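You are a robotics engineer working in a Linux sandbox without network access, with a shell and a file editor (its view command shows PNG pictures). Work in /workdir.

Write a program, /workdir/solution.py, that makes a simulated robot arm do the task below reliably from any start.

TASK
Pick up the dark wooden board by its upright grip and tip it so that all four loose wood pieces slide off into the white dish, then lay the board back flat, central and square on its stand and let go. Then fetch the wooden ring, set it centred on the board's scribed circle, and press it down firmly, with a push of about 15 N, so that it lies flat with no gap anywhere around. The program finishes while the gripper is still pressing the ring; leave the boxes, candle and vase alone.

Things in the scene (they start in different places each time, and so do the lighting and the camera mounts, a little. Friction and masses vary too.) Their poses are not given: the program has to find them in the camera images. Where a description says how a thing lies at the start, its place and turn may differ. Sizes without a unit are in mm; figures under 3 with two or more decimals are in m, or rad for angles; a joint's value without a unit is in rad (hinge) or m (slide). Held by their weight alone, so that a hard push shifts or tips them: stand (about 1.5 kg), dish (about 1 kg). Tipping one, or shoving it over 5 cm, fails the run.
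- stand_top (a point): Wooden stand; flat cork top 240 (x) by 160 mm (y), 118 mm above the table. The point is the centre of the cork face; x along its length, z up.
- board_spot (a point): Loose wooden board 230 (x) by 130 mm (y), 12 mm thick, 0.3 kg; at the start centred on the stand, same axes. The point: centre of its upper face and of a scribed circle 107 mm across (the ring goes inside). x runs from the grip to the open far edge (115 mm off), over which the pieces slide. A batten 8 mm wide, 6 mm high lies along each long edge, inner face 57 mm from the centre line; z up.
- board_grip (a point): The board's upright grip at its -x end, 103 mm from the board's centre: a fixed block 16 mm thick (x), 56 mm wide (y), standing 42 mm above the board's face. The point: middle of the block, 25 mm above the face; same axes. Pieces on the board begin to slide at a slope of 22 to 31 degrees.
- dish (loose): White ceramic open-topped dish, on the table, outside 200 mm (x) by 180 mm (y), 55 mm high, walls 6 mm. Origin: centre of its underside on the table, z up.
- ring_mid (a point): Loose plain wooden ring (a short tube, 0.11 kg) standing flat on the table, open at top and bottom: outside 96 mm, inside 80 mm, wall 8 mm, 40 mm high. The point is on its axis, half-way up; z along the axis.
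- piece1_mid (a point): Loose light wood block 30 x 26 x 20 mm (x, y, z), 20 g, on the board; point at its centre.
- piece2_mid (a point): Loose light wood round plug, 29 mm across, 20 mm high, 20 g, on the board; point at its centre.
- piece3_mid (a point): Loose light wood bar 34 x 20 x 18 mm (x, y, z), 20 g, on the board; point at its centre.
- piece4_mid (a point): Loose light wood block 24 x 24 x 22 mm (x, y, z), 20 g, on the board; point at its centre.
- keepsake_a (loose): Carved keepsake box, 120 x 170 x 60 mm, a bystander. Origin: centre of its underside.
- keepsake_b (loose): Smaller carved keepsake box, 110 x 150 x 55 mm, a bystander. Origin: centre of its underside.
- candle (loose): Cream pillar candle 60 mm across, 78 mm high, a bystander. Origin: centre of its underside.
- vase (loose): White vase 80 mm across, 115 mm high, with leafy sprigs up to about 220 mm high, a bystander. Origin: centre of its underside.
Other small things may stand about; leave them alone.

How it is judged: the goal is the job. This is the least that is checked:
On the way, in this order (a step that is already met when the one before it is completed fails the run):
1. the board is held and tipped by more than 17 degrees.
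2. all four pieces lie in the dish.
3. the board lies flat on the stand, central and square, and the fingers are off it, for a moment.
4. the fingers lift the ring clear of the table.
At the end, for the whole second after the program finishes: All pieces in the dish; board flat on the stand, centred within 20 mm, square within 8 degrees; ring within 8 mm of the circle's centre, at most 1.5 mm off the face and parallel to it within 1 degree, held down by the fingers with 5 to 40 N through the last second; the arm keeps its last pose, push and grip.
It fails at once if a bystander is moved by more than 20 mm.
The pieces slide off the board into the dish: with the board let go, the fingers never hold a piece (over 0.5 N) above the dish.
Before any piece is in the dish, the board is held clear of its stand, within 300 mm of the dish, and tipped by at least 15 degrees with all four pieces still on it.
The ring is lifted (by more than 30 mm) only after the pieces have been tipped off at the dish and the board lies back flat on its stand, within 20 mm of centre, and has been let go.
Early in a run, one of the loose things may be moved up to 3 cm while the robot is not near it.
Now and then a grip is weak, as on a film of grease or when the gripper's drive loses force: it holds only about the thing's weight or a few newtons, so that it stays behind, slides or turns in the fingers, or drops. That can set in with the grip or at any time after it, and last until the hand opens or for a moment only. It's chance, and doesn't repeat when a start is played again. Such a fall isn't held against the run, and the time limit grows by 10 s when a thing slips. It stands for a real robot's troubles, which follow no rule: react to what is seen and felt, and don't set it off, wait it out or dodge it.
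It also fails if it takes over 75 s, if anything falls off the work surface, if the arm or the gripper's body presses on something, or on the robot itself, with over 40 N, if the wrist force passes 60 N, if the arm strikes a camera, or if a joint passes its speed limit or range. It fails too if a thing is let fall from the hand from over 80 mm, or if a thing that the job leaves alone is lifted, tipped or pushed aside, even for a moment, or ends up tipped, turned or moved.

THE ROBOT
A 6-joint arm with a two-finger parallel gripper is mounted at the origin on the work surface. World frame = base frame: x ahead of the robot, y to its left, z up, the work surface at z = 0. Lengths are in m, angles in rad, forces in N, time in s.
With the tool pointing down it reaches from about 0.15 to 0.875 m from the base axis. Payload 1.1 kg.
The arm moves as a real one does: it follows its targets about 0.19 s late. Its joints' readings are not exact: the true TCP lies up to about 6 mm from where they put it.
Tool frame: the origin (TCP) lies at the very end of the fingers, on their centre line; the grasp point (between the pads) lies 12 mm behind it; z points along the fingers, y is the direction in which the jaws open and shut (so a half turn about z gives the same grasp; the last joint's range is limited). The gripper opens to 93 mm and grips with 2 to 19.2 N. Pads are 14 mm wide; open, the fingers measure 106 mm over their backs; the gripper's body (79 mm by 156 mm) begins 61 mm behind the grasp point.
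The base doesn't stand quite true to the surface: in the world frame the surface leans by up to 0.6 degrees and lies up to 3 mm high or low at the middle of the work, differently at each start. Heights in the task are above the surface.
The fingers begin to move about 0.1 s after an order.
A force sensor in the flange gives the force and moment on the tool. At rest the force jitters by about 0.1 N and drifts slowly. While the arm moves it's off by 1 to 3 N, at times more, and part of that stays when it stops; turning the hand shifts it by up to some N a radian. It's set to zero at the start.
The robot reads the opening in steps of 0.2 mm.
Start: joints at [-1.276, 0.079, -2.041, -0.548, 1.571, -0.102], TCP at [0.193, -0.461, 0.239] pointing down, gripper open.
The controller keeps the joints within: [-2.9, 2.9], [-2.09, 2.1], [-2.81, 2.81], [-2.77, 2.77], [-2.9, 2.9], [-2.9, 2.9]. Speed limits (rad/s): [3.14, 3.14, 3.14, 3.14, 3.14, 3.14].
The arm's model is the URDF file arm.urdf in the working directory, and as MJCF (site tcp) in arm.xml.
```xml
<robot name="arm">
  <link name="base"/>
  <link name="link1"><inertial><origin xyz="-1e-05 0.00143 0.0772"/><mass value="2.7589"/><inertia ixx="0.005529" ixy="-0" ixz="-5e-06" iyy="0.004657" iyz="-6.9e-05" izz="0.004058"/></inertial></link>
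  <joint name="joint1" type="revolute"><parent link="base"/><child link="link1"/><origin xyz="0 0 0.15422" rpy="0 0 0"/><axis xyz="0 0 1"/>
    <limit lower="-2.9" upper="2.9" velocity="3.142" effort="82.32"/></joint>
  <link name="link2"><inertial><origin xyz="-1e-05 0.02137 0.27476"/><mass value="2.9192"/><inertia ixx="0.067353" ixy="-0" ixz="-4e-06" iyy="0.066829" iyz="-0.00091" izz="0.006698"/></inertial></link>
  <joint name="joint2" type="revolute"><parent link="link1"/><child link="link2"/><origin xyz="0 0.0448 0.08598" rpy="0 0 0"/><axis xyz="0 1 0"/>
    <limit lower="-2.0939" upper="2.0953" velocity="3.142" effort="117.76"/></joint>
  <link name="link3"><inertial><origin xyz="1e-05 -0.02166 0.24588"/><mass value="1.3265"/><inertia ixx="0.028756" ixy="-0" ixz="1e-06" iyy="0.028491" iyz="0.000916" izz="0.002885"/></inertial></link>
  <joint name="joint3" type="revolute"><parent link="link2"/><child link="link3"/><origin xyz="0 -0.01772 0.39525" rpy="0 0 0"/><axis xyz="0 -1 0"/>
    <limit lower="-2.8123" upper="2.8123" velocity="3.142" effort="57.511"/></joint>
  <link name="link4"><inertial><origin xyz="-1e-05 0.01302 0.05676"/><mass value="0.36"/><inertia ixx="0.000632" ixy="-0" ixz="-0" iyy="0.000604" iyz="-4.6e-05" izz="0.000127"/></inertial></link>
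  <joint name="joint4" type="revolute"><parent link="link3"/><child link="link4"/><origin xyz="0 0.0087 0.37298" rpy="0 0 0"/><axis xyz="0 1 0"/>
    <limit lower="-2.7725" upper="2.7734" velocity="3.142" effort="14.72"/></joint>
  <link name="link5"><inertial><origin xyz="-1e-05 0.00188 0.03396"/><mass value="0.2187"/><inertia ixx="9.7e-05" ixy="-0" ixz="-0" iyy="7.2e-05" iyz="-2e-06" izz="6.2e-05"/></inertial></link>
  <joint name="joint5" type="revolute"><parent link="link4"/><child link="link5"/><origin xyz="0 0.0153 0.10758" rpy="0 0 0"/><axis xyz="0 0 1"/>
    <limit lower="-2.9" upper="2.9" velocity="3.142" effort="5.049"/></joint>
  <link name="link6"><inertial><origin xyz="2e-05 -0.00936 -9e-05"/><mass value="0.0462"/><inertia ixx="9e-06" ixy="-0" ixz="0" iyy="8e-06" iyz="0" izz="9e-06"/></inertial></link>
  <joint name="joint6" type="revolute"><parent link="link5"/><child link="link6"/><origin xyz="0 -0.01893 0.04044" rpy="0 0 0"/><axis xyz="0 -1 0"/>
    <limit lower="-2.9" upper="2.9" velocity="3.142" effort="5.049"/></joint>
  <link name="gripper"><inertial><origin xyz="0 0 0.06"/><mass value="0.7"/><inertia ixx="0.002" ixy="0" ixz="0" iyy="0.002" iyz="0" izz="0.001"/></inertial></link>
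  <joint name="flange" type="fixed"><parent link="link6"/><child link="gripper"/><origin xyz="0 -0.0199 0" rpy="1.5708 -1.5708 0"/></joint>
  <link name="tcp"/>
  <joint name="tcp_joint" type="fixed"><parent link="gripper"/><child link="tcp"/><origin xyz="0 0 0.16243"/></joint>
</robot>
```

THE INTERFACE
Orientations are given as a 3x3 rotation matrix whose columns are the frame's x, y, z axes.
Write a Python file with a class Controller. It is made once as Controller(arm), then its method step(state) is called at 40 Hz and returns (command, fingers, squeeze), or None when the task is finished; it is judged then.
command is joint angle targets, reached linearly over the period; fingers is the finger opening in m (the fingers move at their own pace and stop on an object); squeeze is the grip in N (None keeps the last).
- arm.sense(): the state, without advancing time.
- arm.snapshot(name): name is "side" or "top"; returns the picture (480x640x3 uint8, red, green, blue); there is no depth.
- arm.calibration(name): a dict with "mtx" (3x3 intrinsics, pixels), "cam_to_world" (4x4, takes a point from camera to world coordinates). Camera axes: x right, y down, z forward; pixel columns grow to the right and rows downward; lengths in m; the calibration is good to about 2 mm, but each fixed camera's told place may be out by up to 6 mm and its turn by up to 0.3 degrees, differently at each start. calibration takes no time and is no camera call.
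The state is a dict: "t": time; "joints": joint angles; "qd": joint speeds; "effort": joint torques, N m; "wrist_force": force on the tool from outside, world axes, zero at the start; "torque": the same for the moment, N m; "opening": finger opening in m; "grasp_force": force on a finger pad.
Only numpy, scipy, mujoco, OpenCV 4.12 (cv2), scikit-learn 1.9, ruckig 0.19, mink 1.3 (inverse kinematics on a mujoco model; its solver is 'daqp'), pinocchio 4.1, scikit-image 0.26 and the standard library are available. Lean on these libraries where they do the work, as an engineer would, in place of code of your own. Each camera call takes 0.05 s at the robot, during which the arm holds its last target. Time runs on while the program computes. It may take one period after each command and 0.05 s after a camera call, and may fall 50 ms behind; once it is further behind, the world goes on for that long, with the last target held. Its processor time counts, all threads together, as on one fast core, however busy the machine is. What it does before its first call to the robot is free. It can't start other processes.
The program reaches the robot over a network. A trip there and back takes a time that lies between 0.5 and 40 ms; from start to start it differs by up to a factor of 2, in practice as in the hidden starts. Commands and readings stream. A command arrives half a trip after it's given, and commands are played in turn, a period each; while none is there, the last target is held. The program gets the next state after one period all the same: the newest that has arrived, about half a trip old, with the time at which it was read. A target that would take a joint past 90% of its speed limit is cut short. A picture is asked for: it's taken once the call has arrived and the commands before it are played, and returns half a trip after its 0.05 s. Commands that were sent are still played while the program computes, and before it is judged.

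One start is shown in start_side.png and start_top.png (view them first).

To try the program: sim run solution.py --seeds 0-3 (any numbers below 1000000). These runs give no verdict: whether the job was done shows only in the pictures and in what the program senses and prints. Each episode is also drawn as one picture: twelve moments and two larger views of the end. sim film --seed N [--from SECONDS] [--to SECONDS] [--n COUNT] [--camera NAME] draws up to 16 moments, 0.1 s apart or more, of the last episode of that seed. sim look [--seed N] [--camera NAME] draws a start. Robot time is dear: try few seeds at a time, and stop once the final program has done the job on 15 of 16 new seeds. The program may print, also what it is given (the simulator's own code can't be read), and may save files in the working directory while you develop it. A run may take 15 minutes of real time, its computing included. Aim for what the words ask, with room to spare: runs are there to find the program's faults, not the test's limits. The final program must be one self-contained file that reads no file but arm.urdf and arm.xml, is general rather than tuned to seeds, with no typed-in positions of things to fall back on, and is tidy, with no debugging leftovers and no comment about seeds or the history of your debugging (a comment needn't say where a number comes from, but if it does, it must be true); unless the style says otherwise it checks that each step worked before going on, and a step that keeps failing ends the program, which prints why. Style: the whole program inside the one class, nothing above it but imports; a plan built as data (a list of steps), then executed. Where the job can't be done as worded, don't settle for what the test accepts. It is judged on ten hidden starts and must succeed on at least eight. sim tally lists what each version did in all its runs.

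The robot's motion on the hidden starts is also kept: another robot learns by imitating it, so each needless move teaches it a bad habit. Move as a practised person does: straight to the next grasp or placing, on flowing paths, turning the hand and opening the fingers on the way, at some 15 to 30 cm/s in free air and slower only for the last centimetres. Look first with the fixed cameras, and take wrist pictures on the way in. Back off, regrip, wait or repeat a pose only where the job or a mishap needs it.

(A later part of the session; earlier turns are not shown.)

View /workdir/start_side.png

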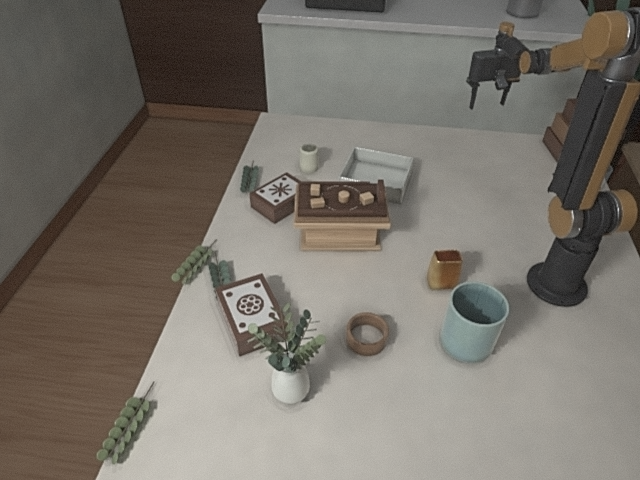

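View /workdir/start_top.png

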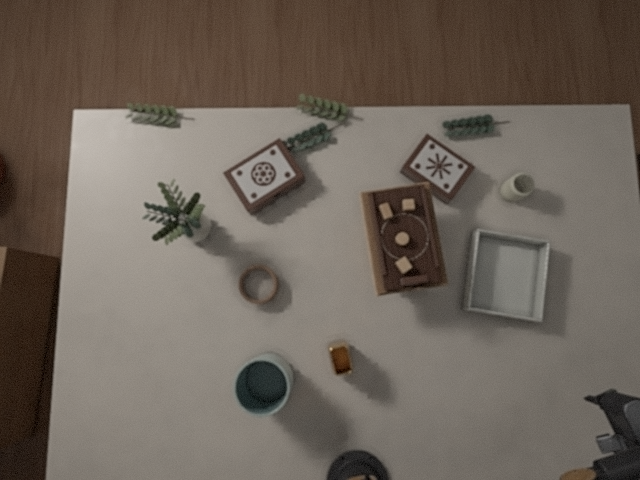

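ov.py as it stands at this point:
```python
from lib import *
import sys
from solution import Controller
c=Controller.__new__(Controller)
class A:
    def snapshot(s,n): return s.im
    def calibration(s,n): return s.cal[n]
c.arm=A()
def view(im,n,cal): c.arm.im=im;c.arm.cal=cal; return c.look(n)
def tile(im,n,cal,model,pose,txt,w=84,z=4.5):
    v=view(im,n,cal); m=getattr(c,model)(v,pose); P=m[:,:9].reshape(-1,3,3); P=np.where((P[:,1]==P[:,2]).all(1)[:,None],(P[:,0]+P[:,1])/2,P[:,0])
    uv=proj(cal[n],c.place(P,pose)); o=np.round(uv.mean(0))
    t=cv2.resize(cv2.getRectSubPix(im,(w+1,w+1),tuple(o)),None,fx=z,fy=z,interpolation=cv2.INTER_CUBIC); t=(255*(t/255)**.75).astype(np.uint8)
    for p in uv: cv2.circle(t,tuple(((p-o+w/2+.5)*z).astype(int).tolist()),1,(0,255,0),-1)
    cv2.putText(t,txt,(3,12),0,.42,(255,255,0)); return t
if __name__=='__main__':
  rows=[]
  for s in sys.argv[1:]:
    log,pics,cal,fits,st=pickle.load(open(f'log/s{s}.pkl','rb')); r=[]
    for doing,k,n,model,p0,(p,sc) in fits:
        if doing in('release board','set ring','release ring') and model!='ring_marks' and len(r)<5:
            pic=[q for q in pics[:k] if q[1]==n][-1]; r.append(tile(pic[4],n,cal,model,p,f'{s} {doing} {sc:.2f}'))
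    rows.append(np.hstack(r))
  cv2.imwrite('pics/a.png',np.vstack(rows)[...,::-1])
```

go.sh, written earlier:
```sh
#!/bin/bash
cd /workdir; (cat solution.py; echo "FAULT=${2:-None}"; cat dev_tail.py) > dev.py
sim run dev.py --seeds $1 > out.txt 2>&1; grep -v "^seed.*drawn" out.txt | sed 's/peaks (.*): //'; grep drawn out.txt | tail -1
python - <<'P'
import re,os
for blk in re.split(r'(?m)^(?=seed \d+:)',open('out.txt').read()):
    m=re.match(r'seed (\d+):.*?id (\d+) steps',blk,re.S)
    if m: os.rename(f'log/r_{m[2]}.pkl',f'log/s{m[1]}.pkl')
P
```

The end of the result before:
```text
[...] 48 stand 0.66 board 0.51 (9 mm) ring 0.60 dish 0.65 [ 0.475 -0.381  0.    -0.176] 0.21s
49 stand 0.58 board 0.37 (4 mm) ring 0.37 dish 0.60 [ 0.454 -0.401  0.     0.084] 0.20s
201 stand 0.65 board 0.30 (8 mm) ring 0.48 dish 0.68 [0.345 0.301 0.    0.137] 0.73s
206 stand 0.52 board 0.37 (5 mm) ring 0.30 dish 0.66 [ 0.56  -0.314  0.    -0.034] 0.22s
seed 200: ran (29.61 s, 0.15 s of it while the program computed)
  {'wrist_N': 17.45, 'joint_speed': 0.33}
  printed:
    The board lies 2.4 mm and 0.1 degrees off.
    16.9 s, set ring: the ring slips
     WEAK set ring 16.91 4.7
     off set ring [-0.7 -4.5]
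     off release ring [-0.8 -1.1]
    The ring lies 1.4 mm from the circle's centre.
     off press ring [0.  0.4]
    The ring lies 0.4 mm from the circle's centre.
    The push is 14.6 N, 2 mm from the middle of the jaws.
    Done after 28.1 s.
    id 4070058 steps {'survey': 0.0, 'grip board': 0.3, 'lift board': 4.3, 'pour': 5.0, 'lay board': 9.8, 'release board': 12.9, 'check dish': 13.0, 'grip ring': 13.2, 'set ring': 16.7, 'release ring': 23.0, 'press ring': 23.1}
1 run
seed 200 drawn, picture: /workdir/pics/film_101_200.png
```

```bash
cd /workdir && cat t6.py
```

```text
from ov import *
import glob,re,time
T=[]
for s in sorted(int(re.search(r's(\d+)',f)[1]) for f in glob.glob('data/s*.pkl')):
    d=load(s); cal={n:d['c'+n] for n in('top','side')}; top,side=[view(d[n][0],n,cal) for n in('top','side')]
    c.stand,s1=c.find_stand(top); b,_=c.fit(top,c.board_marks,c.board_home(),.009); bs,s2=c.fit(side,c.board_marks,b,.021,.05); c.side_shift=(bs-b)*[1,1,0,0]
    t=time.process_time(); di,s3=c.find_dish(top,*([side] if c.find_dish.__code__.co_argcount>2 else [])); t=time.process_time()-t; r,s4=c.find_ring(top)
    print(s,'stand %.2f board %.2f (%.0f mm) ring %.2f dish %.2f'%(s1,s2,np.linalg.norm(c.side_shift)*1e3,s4,s3),di.round(3),'%.2fs'%t)
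    if s in(201,206,3):
        L,W=c.table_map(top,.055,.004); cool=cv2.blur(np.clip(-W/.05,-1,1)*(L>-.6),(43,43))
        T.append(np.hstack([L*200+128,W*1500+128,cool*128+128]))
cv2.imwrite('pics/a.png',cv2.resize(np.vstack(T).clip(0,255).astype(np.uint8),None,fx=2,fy=2))
```

```bash
cd /workdir && cat > t10.py <<'E'
from ov import *
import glob,re
for s in sorted(int(re.search(r's(\d+)',f)[1]) for f in glob.glob('data/s*.pkl')):
    d=load(s); cal={n:d['c'+n] for n in('top','side')}; top=view(d['top'][0],'top',cal)
    res=.004; warmth=c.table_map(top,.02,res)[1]
    r = np.hypot(*np.mgrid[-17:18, -17:18]) * res
    shape = 2.0 * (abs(r - 0.044) < 0.005) - (r < 0.03) - 0.6 * (abs(r - 0.063) < 0.005)
    rl = cv2.filter2D(np.clip(warmth / 0.3, 0, 1), -1, shape)
    print(s,[round(float(c.fit(top,c.ring_marks,[*xy,0,0],.006)[1]),2) for xy in c.peaks(rl,res,5)])
E
python t10.py
```

```text
0 [0.59, 0.18, 0.19, 0.22, 0.22]
1 [0.5, 0.19, 0.2, 0.15, 0.15]
2 [0.54, 0.23, 0.18, 0.18, 0.22]
3 [0.47, 0.18, 0.18, 0.2, 0.22]
4 [0.49, 0.19, 0.19, 0.2, 0.17]
5 [0.45, 0.18, 0.17, 0.15, 0.19]
6 [0.41, 0.09, 0.08, 0.1, 0.16]
7 [0.46, 0.18, 0.2, 0.18, 0.23]
8 [0.43, 0.23, 0.22, 0.17, 0.16]
9 [0.41, 0.16, 0.21, 0.22, 0.16]
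10 [0.44, 0.2, 0.15, 0.11, 0.11]
11 [0.63, 0.19, 0.22, 0.18, 0.21]
12 [0.55, 0.22, 0.16, 0.22, 0.18]
13 [0.39, 0.13, 0.13, 0.11, 0.08]
14 [0.46, 0.21, 0.16, 0.21, 0.11]
15 [0.38, 0.16, 0.08, 0.09, 0.1]
30 [0.59, 0.2, 0.2, 0.19, 0.11]
31 [0.41, 0.22, 0.2, 0.2, 0.21]
32 [0.48, 0.2, 0.15, 0.21, 0.18]
33 [0.59, 0.22, 0.19, 0.2, 0.18]
34 [0.39, 0.1, 0.11, 0.15, 0.14]
35 [0.4, 0.15, 0.15, 0.09, 0.14]
36 [0.48, 0.17, 0.16, 0.17, 0.16]
37 [0.62, 0.22, 0.19, 0.2, 0.18]
38 [0.48, 0.13, 0.11, 0.17, 0.16]
39 [0.47, 0.21, 0.22, 0.13, 0.19]
40 [0.37, 0.18, 0.1, 0.15, 0.16]
41 [0.46, 0.13, 0.1, 0.12, 0.14]
42 [0.37, 0.11, 0.08, 0.11, 0.11]
43 [0.45, 0.22, 0.16, 0.21, 0.16]
44 [0.45, 0.22, 0.22, 0.18, 0.19]
45 [0.5, 0.19, 0.22, 0.19, 0.19]
46 [0.38, 0.23, 0.2, 0.18, 0.21]
47 [0.5, 0.22, 0.19, 0.18, 0.14]
48 [0.6, 0.2, 0.18, 0.13, 0.2]
49 [0.37, 0.14, 0.17, 0.18, 0.14]
201 [0.48, 0.2, 0.19, 0.21, 0.18]
206 [0.3, 0.15, 0.16, 0.14, 0.1]
```

```bash
cd /workdir && awk 'length>120' solution.py; sim run solution.py --seeds 201,206 | grep -v printed | sed 's/peaks (.*): //'
```

```text
seed 201: ran (29.22 s, 0.23 s of it while the program computed)
  {'wrist_N': 14.96, 'joint_speed': 0.34}
    The board lies 2.2 mm and 0.6 degrees off.
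    17.4 s, set ring: the ring slips
    The ring lies 1.7 mm from the circle's centre.
    The ring lies 4.9 mm from the circle's centre.
    The push is 14.9 N, 2 mm from the middle of the jaws.
    Done after 27.8 s.
seed 206: ran (27.62 s, 0.16 s of it while the program computed)
  {'wrist_N': 16.91, 'joint_speed': 0.34}
    The board lies 1.9 mm and 0.9 degrees off.
    The ring lies 1.1 mm from the circle's centre.
    The ring lies 2.7 mm from the circle's centre.
    The push is 13.7 N, 5 mm from the middle of the jaws.
    Done after 26.1 s.
seed 201 drawn, picture: /workdir/pics/film_103_201.png
seed 206 drawn, picture: /workdir/pics/film_103_206.png
2 run
```

View /workdir/pics/film_103_201.png

```bash
cd /workdir && cat sheet.py; sim run solution.py --seeds 300-307 | grep -v drawn | sed 's/peaks (.*): //' | grep -v printed; python sheet.py 300 307
```

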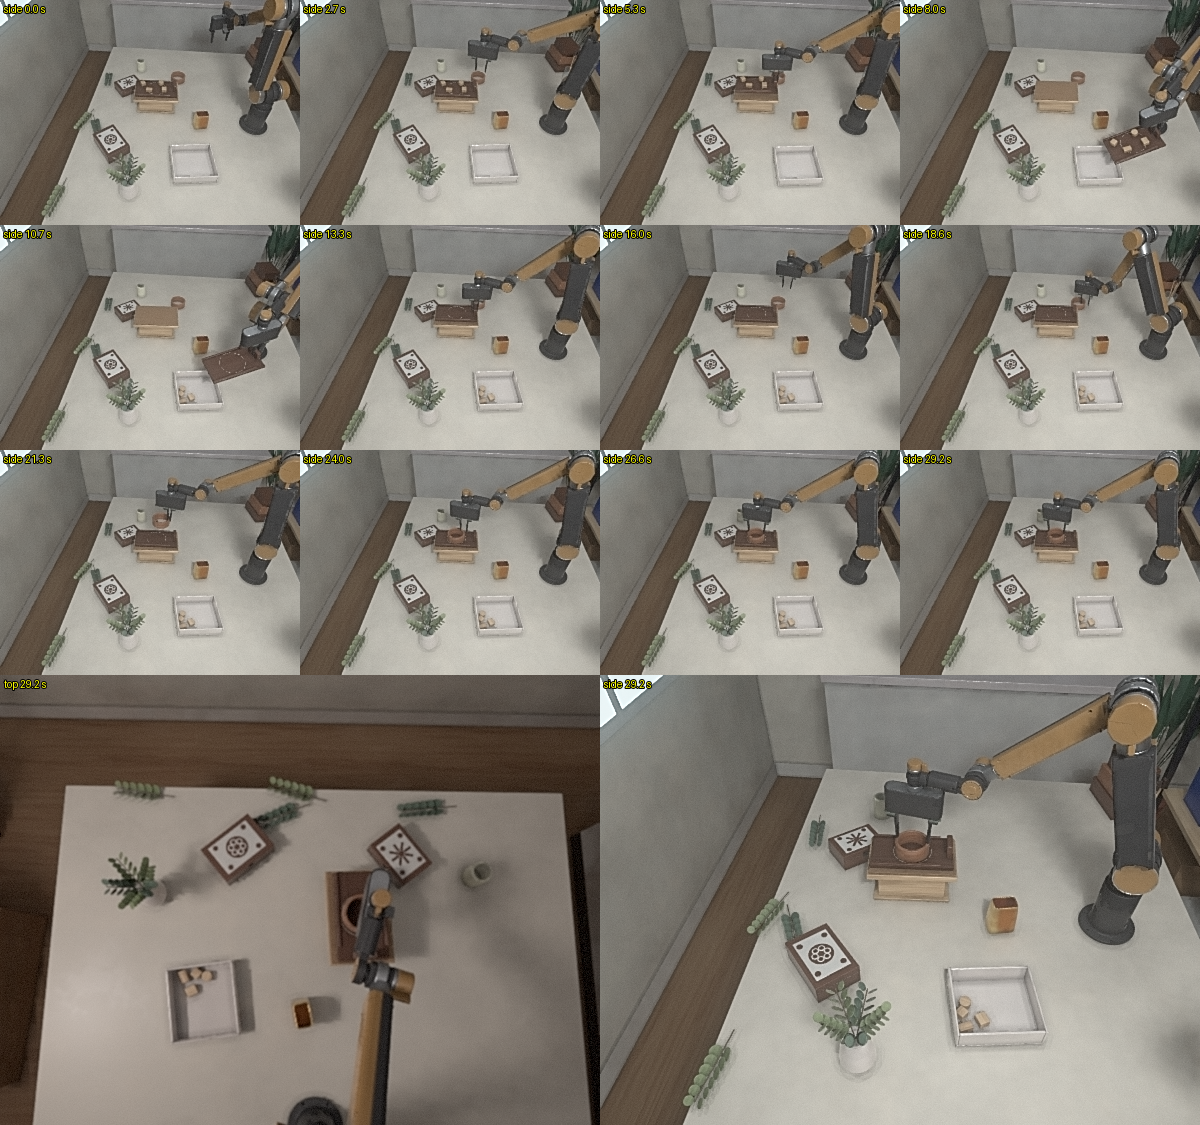

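```text
import cv2,glob,sys,os,numpy as np
T=[]
for s in range(int(sys.argv[1]),int(sys.argv[2])+1):
    im=cv2.imread(max(glob.glob(f'pics/film_*_{s}.png'),key=os.path.getmtime))
    a=im[675+110:675+400,110:530]; b=im[675+120:675+410,600+180:600+480]
    t=cv2.resize(np.hstack([a,b]),None,fx=1.35,fy=1.35,interpolation=cv2.INTER_CUBIC); t=(255*(t/255)**.8).astype(np.uint8); cv2.putText(t,str(s),(5,22),0,.8,(0,255,255),2); T.append(t)
if len(T)%2: T.append(T[0]*0)
cv2.imwrite('pics/a.png',np.vstack([np.hstack(T[i:i+2]) for i in range(0,len(T),2)]))
seed 300: ran (25.71 s, 0.15 s of it while the program computed)
  {'wrist_N': 15.74, 'joint_speed': 0.37}
    The board lies 1.7 mm and 0.7 degrees off.
    The ring lies 2.0 mm from the circle's centre.
    The ring lies 2.2 mm from the circle's centre.
    The push is 14.2 N, 0 mm from the middle of the jaws.
    Done after 24.2 s.
seed 301: ran (25.6 s, 0.16 s of it while the program computed)
  {'wrist_N': 15.13, 'joint_speed': 0.33}
    The board lies 1.6 mm and 0.4 degrees off.
    The ring lies 3.0 mm from the circle's centre.
    The ring lies 1.4 mm from the circle's centre.
    The push is 15.1 N, 10 mm from the middle of the jaws.
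    Done after 24.2 s.
seed 302: ran (25.81 s, 0.22 s of it while the program computed)
  {'wrist_N': 15.79, 'joint_speed': 0.27}
    The board lies 1.7 mm and 0.0 degrees off.
    The ring lies 2.4 mm from the circle's centre.
    The ring lies 2.7 mm from the circle's centre.
    The push is 16.4 N, 1 mm from the middle of the jaws.
    Done after 24.4 s.
seed 303: ran (26.05 s, 0.16 s of it while the program computed)
  {'wrist_N': 16.12, 'joint_speed': 0.32}
    The board lies 2.7 mm and 0.1 degrees off.
    The ring lies 2.7 mm from the circle's centre.
    The ring lies 2.7 mm from the circle's centre.
    The push is 16.2 N, 1 mm from the middle of the jaws.
    Done after 24.6 s.
seed 304: ran (26.82 s, 0.12 s of it while the program computed)
  {'wrist_N': 15.14, 'joint_speed': 0.29}
    The board lies 1.9 mm and 0.2 degrees off.
    The ring lies 1.4 mm from the circle's centre.
    The ring lies 2.0 mm from the circle's centre.
    The push is 15.1 N, 10 mm from the middle of the jaws.
    Done after 25.3 s.
seed 305: ran (27.06 s, 0.12 s of it while the program computed)
  {'wrist_N': 20.61, 'joint_speed': 0.34}
    The board lies 2.2 mm and 0.6 degrees off.
    The ring lies 4.9 mm from the circle's centre.
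    The ring lies 4.3 mm from the circle's centre.
    The push is 14.4 N, 4 mm from the middle of the jaws.
    Done after 25.6 s.
seed 306: ran (27.4 s, 0.06 s of it while the program computed)
  {'wrist_N': 15.84, 'joint_speed': 0.32}
    The board lies 1.9 mm and 0.3 degrees off.
    The ring lies 1.7 mm from the circle's centre.
    The ring lies 2.0 mm from the circle's centre.
    The push is 15.7 N, 6 mm from the middle of the jaws.
    Done after 25.9 s.
seed 307: ran (27.09 s, 0.15 s of it while the program computed)
  {'wrist_N': 15.89, 'joint_speed': 0.36}
    The board lies 2.4 mm and 0.6 degrees off.
    The ring lies 0.7 mm from the circle's centre.
    The ring lies 0.7 mm from the circle's centre.
    The push is 15.2 N, 8 mm from the middle of the jaws.
    Done after 25.6 s.
8 run
```

View /workdir/pics/a.png

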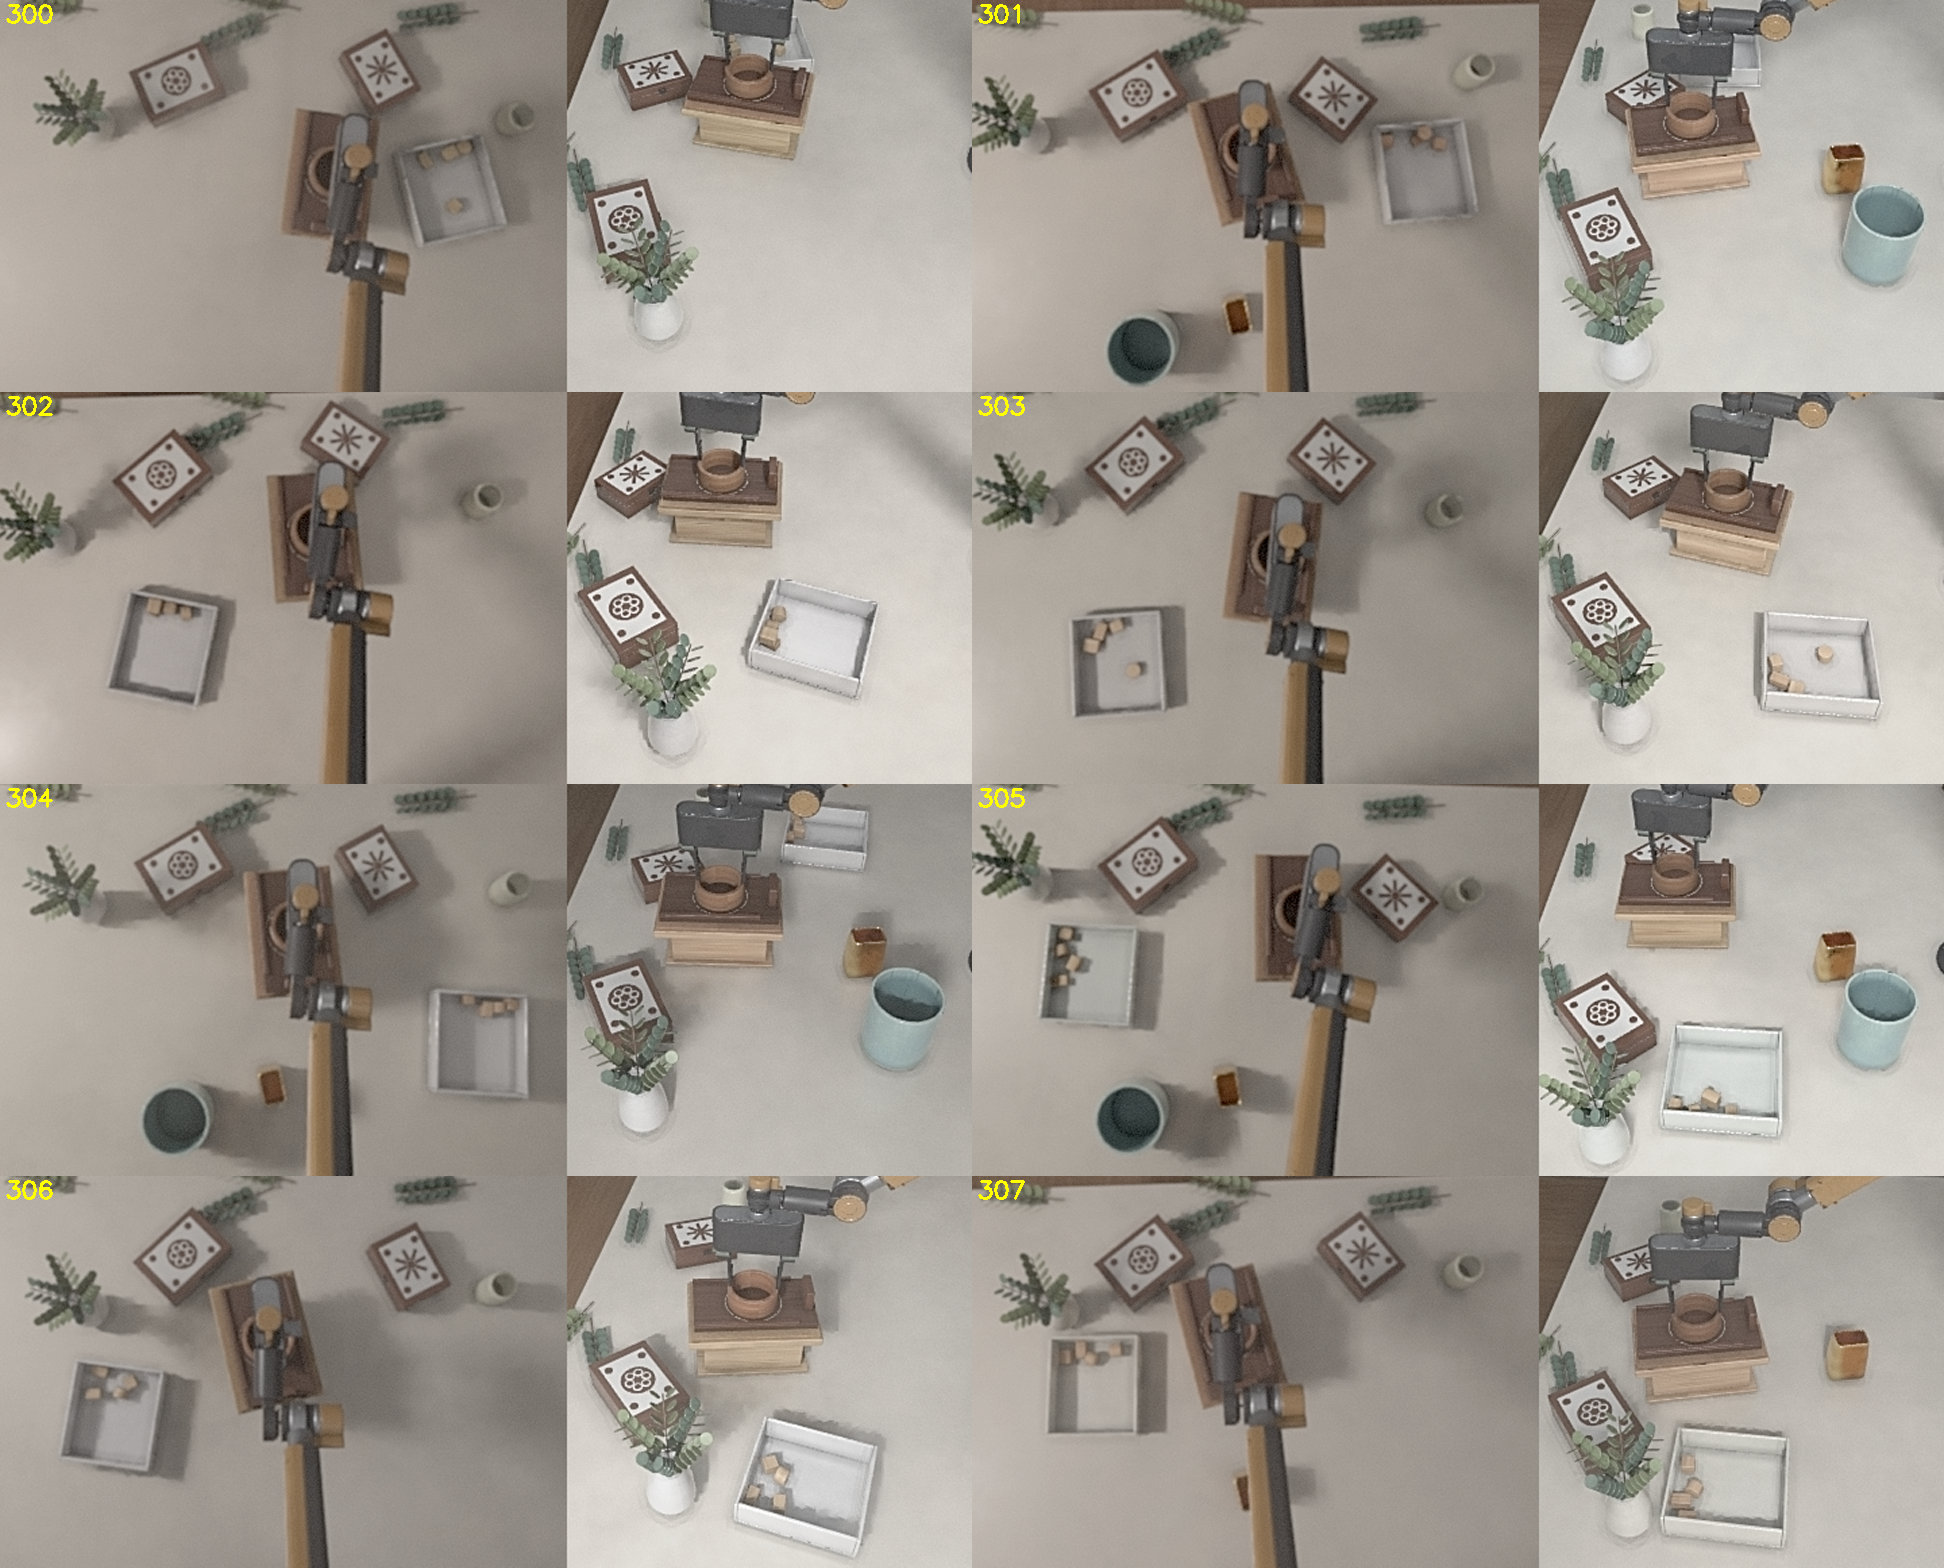

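```bash
cd /workdir && python - <<'E'
import cv2,numpy as np
a=cv2.imread('pics/a.png')
boxes=[(1365,110),(1700,10),(115,580),(740,575),(425,975),(765,790)]
T=[cv2.resize(a[y:y+120,x:x+120],None,fx=4,fy=4,interpolation=cv2.INTER_CUBIC) for x,y in boxes]
cv2.imwrite('pics/b.png',np.vstack([np.hstack(T[0::2]),np.hstack(T[1::2])]))
E
sim run solution.py --seeds 308-315 | grep -v drawn | sed 's/peaks (.*): //' | grep -v printed; python sheet.py 308 315; sim tally | tail -15
```

View /workdir/pics/b.png

View /workdir/pics/a.png

```text
seed 308: ran (28.57 s, 0.21 s of it while the program computed)
  {'wrist_N': 16.8, 'joint_speed': 0.25}
    The board lies 2.1 mm and 1.9 degrees off.
    The ring lies 1.2 mm from the circle's centre.
    The ring lies 2.4 mm from the circle's centre.
    The push is 15.0 N, 2 mm from the middle of the jaws.
    Done after 27.1 s.
seed 309: ran (29.1 s, 0.16 s of it while the program computed)
  {'wrist_N': 17.52, 'joint_speed': 0.33}
    The board lies 1.9 mm and 0.6 degrees off.
    17.1 s, set ring: the ring slips
    The ring lies 1.1 mm from the circle's centre.
    The ring lies 1.1 mm from the circle's centre.
    The push is 16.1 N, 3 mm from the middle of the jaws.
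    Done after 27.6 s.
seed 310: ran (26.18 s, 0.15 s of it while the program computed)
  {'wrist_N': 15.14, 'joint_speed': 0.33}
    The board lies 2.3 mm and 0.4 degrees off.
    The ring lies 0.4 mm from the circle's centre.
    The ring lies 1.2 mm from the circle's centre.
    The push is 14.8 N, 11 mm from the middle of the jaws.
    Done after 24.7 s.
seed 311: ran (25.12 s, 0.16 s of it while the program computed)
  {'wrist_N': 15.67, 'joint_speed': 0.34}
    The board lies 2.3 mm and 0.7 degrees off.
    The ring lies 1.1 mm from the circle's centre.
    The ring lies 2.6 mm from the circle's centre.
    The push is 15.2 N, 2 mm from the middle of the jaws.
    Done after 23.7 s.
seed 312: ran (26.52 s, 0.14 s of it while the program computed)
  {'wrist_N': 15.07, 'joint_speed': 0.36}
    The board lies 2.7 mm and 0.6 degrees off.
    The ring lies 1.1 mm from the circle's centre.
    The ring lies 1.4 mm from the circle's centre.
    The push is 14.6 N, 10 mm from the middle of the jaws.
    Done after 25.1 s.
seed 313: ran (28.72 s, 0.15 s of it while the program computed)
  {'wrist_N': 17.43, 'joint_speed': 0.3}
    The board lies 2.4 mm and 0.4 degrees off.
    The ring lies 2.4 mm from the circle's centre.
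    The ring lies 3.5 mm from the circle's centre.
    The push is 14.8 N, 0 mm from the middle of the jaws.
    Done after 27.3 s.
seed 314: ran (25.66 s, 0.15 s of it while the program computed)
  {'wrist_N': 15.69, 'joint_speed': 0.44}
    The board lies 0.8 mm and 0.6 degrees off.
    The ring lies 0.8 mm from the circle's centre.
    The ring lies 0.8 mm from the circle's centre.
    The push is 15.2 N, 6 mm from the middle of the jaws.
    Done after 24.2 s.
seed 315: ran (26.78 s, 0.19 s of it while the program computed)
  {'wrist_N': 18.03, 'joint_speed': 0.28}
    The board lies 1.9 mm and 0.2 degrees off.
    The ring lies 1.4 mm from the circle's centre.
    The ring lies 2.7 mm from the circle's centre.
    The push is 16.3 N, 1 mm from the middle of the jaws.
    Done after 25.3 s.
8 run
versions 1-14: 47 runs
version 15, dev.py: 1 runs, on seeds 20; peak wrist force 16 N, highest fall 46 mm, largest shift of a thing to be left alone 0 mm
version 16, dev.py: 1 runs, on seeds 21; peak wrist force 14 N, highest fall 45 mm, largest shift of a thing to be left alone 0 mm
version 17, dev.py: 1 runs, on seeds 22; peak wrist force 18 N, highest fall 46 mm, largest shift of a thing to be left alone 0 mm
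version 18, dev.py: 1 runs, on seeds 23; peak wrist force 15 N, highest fall 50 mm, largest shift of a thing to be left alone 0 mm
version 19, solution.py: 16 runs, on seeds 100-115; peak wrist force 18 N, highest fall 72 mm, largest shift of a thing to be left alone 0 mm
version 20, dev.py: 1 runs, on seeds 24; peak wrist force 17 N, highest fall 43 mm, largest shift of a thing to be left alone 0 mm
version 21, solution.py: 8 runs, on seeds 200-207; peak wrist force 59 N, highest fall 56 mm, largest shift of a thing to be left alone 0 mm
version 22, grab.py: 22 runs, on seeds 30-49,201,206; peak wrist force 0 N, highest fall 0 mm, largest shift of a thing to be left alone 0 mm
version 23, dev.py: 1 runs, on seeds 200; peak wrist force 17 N, highest fall 50 mm, largest shift of a thing to be left alone 0 mm
version 24, dev.py: 1 runs, on seeds 200; peak wrist force 46 N, highest fall 49 mm, largest shift of a thing to be left alone 0 mm
version 25, dev.py: 1 runs, on seeds 200; peak wrist force 17 N, highest fall 49 mm, largest shift of a thing to be left alone 0 mm
version 26, solution.py as it stands: 18 runs, on seeds 201,206,300-315; peak wrist force 21 N, highest fall 55 mm, largest shift of a thing to be left alone 0 mm
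```

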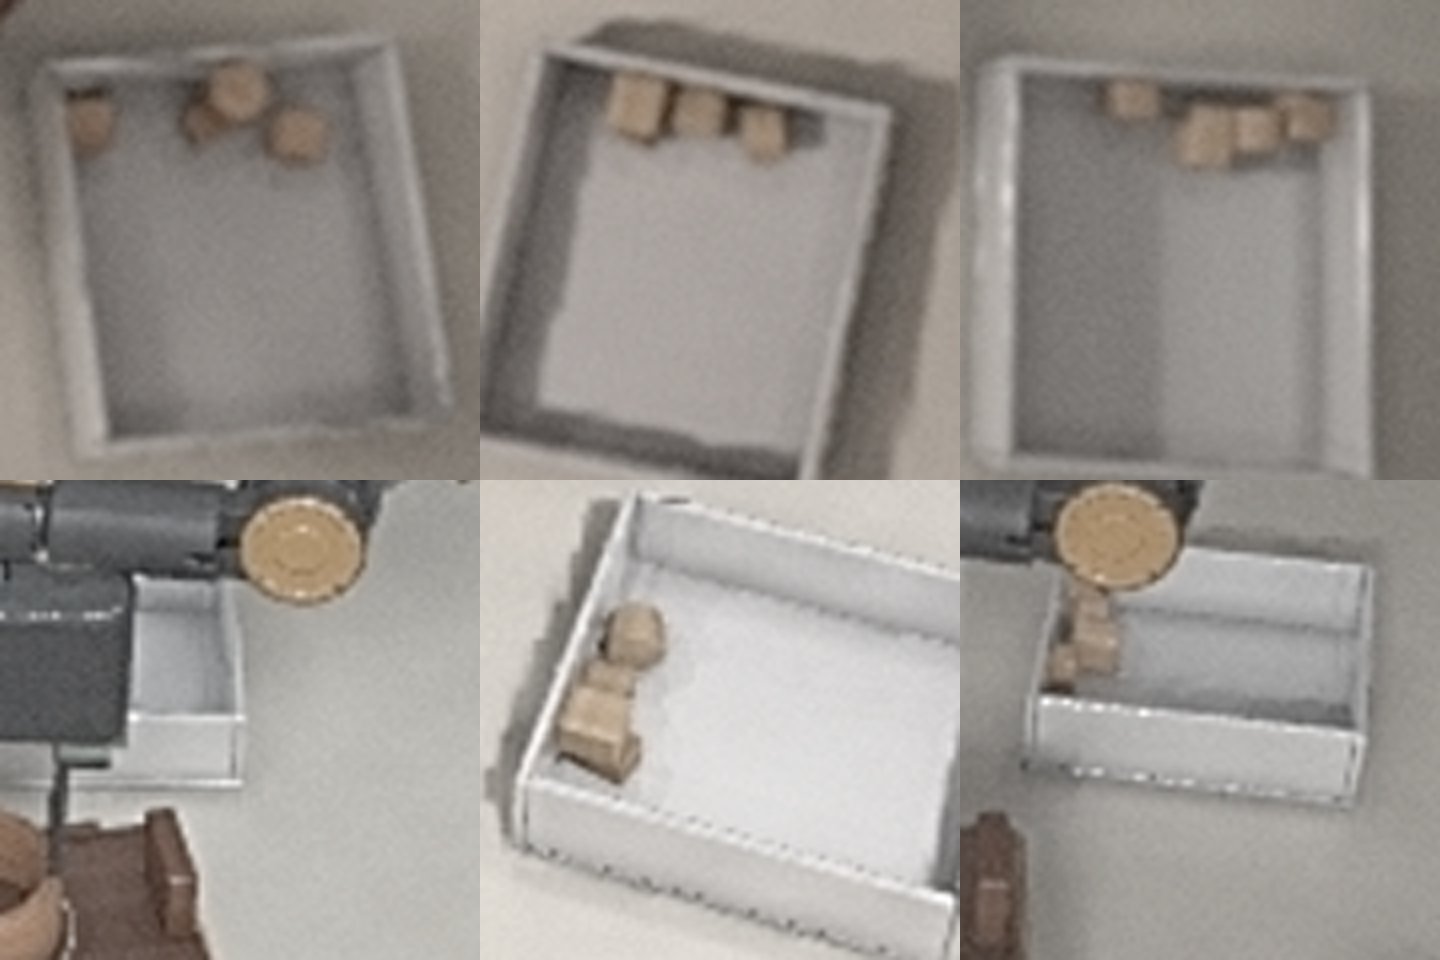

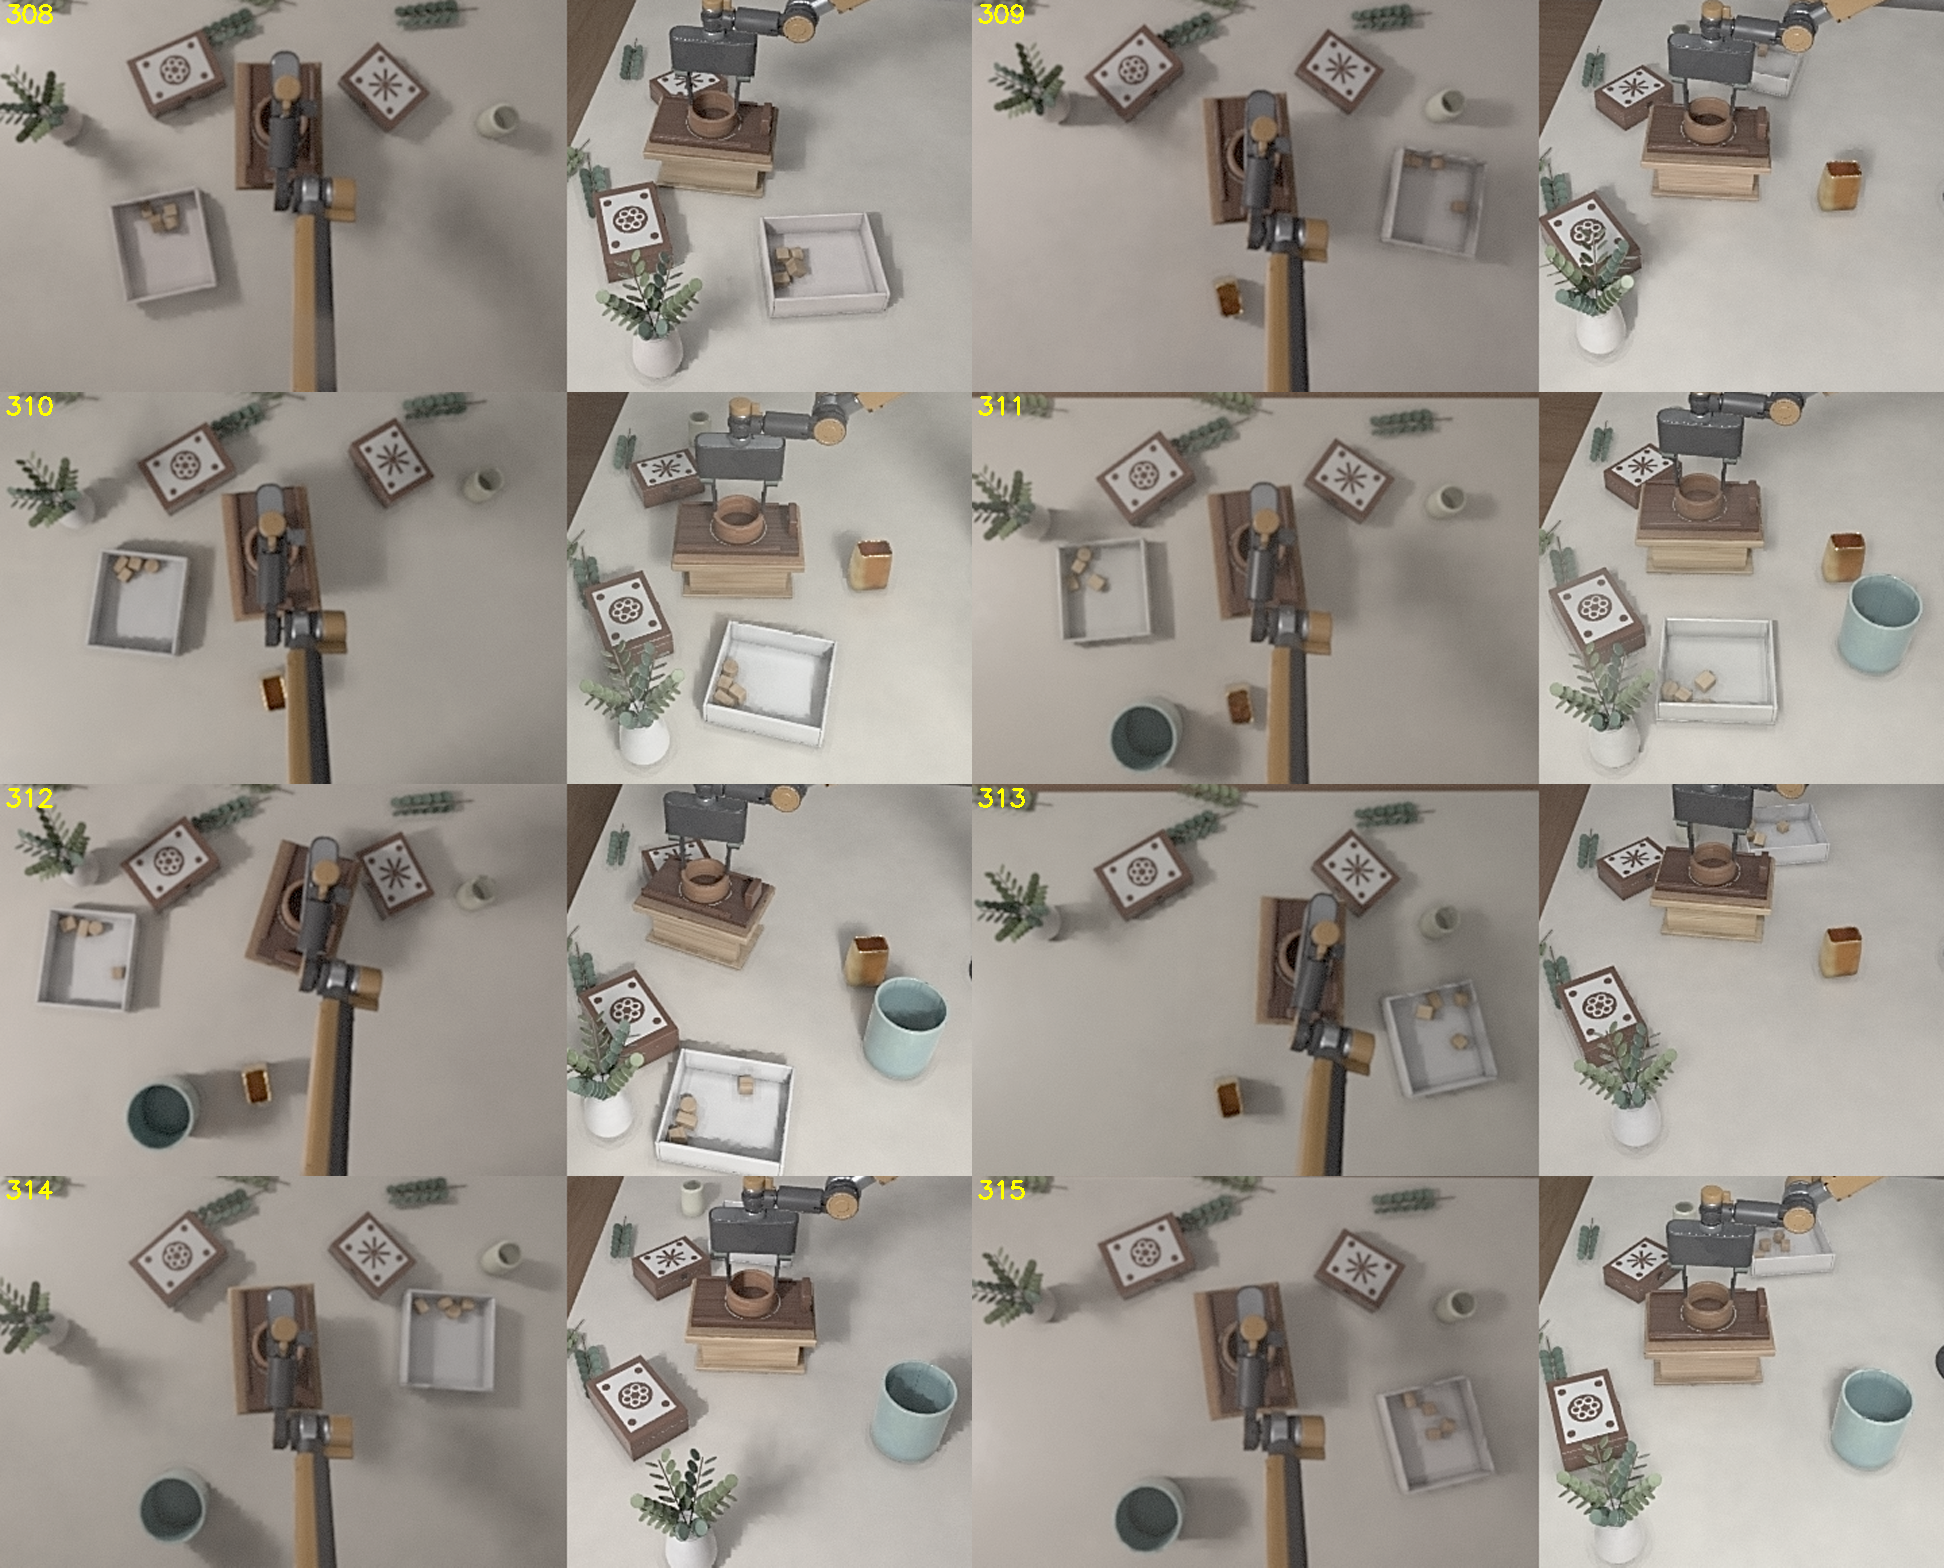

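```bash
cd /workdir && python - <<'E'
import cv2,numpy as np
a=cv2.imread('pics/a.png')
boxes=[(105,185),(1375,140),(80,540),(1045,530),(755,205),(1710,10),(700,620),(1650,610)]
T=[cv2.resize(a[y:y+120,x:x+120],None,fx=4,fy=4,interpolation=cv2.INTER_CUBIC) for x,y in boxes]
cv2.imwrite('pics/b.png',np.vstack([np.hstack(T[:4]),np.hstack(T[4:])]))
E
grep -n -i "seed\|debug\|pickle\|open(" solution.py; awk 'length>120' solution.py; wc -l solution.py; ls
```

View /workdir/pics/b.png

```text
874 solution.py
ana.py
arm.urdf
arm.xml
data
dev.py
dev_tail.py
ed.py
exp.py
exp_tail.py
fl.py
go.sh
grab.py
head.py
lib.py
log
out.txt
ov.py
pics
pv.py
sheet.py
solution.py
start_side.png
start_top.png
t10.py
t2.py
t3.py
t4.py
t5.py
t6.py
t7.py
t8.py
t9.py
tv.py
vis.py
```

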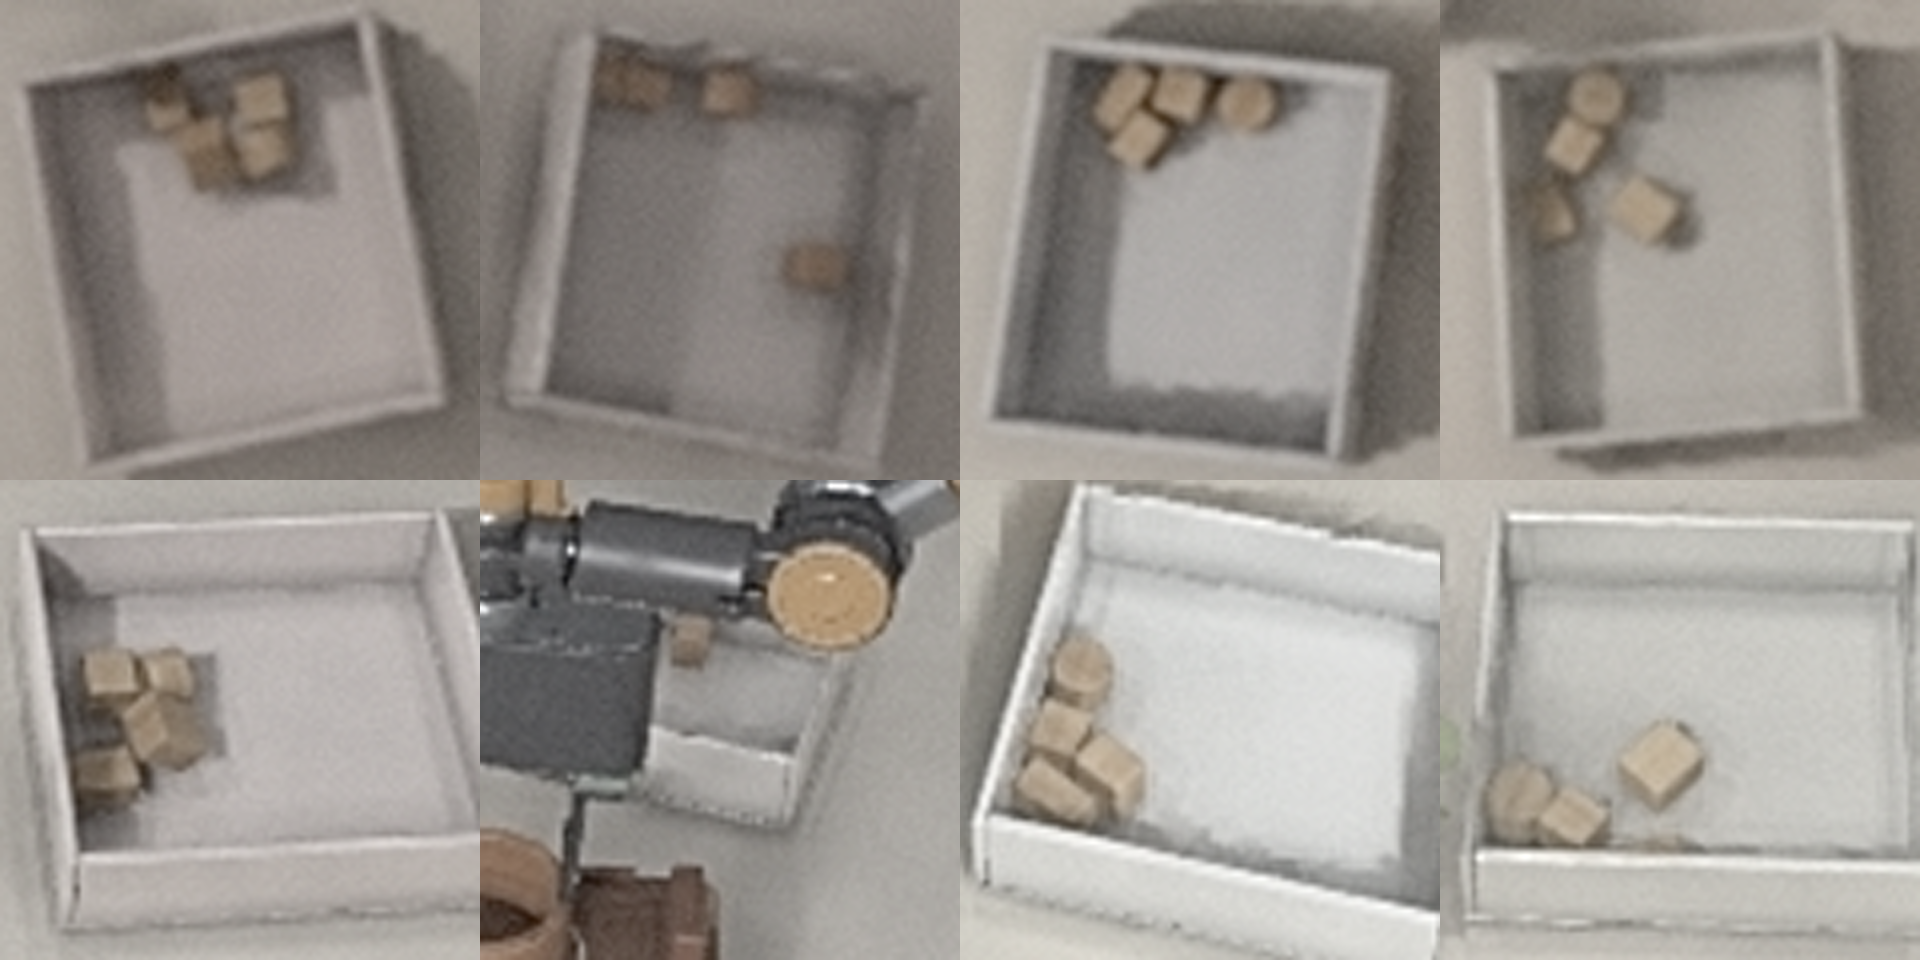

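```bash
cd /workdir && python sheet.py 206 206 && mkdir -p scratch && mv ana.py data dev.py dev_tail.py ed.py exp*.py fl.py go.sh grab.py head.py lib.py log out.txt ov.py pv.py sheet.py t[0-9]*.py tv.py vis.py scratch/ && rm -rf __pycache__; ls; sim tally | tail -1
```

View /workdir/pics/a.png

```text
arm.urdf
arm.xml
pics
scratch
solution.py
start_side.png
start_top.png
version 26, solution.py as it stands: 18 runs, on seeds 201,206,300-315; peak wrist force 21 N, highest fall 55 mm, largest shift of a thing to be left alone 0 mm
```

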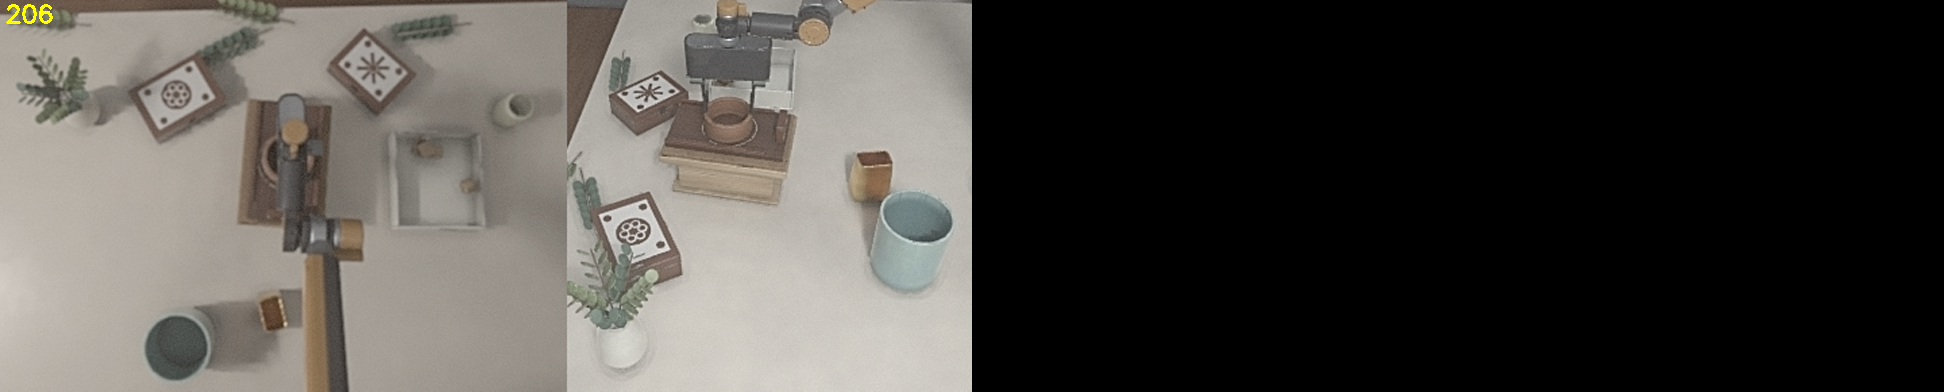

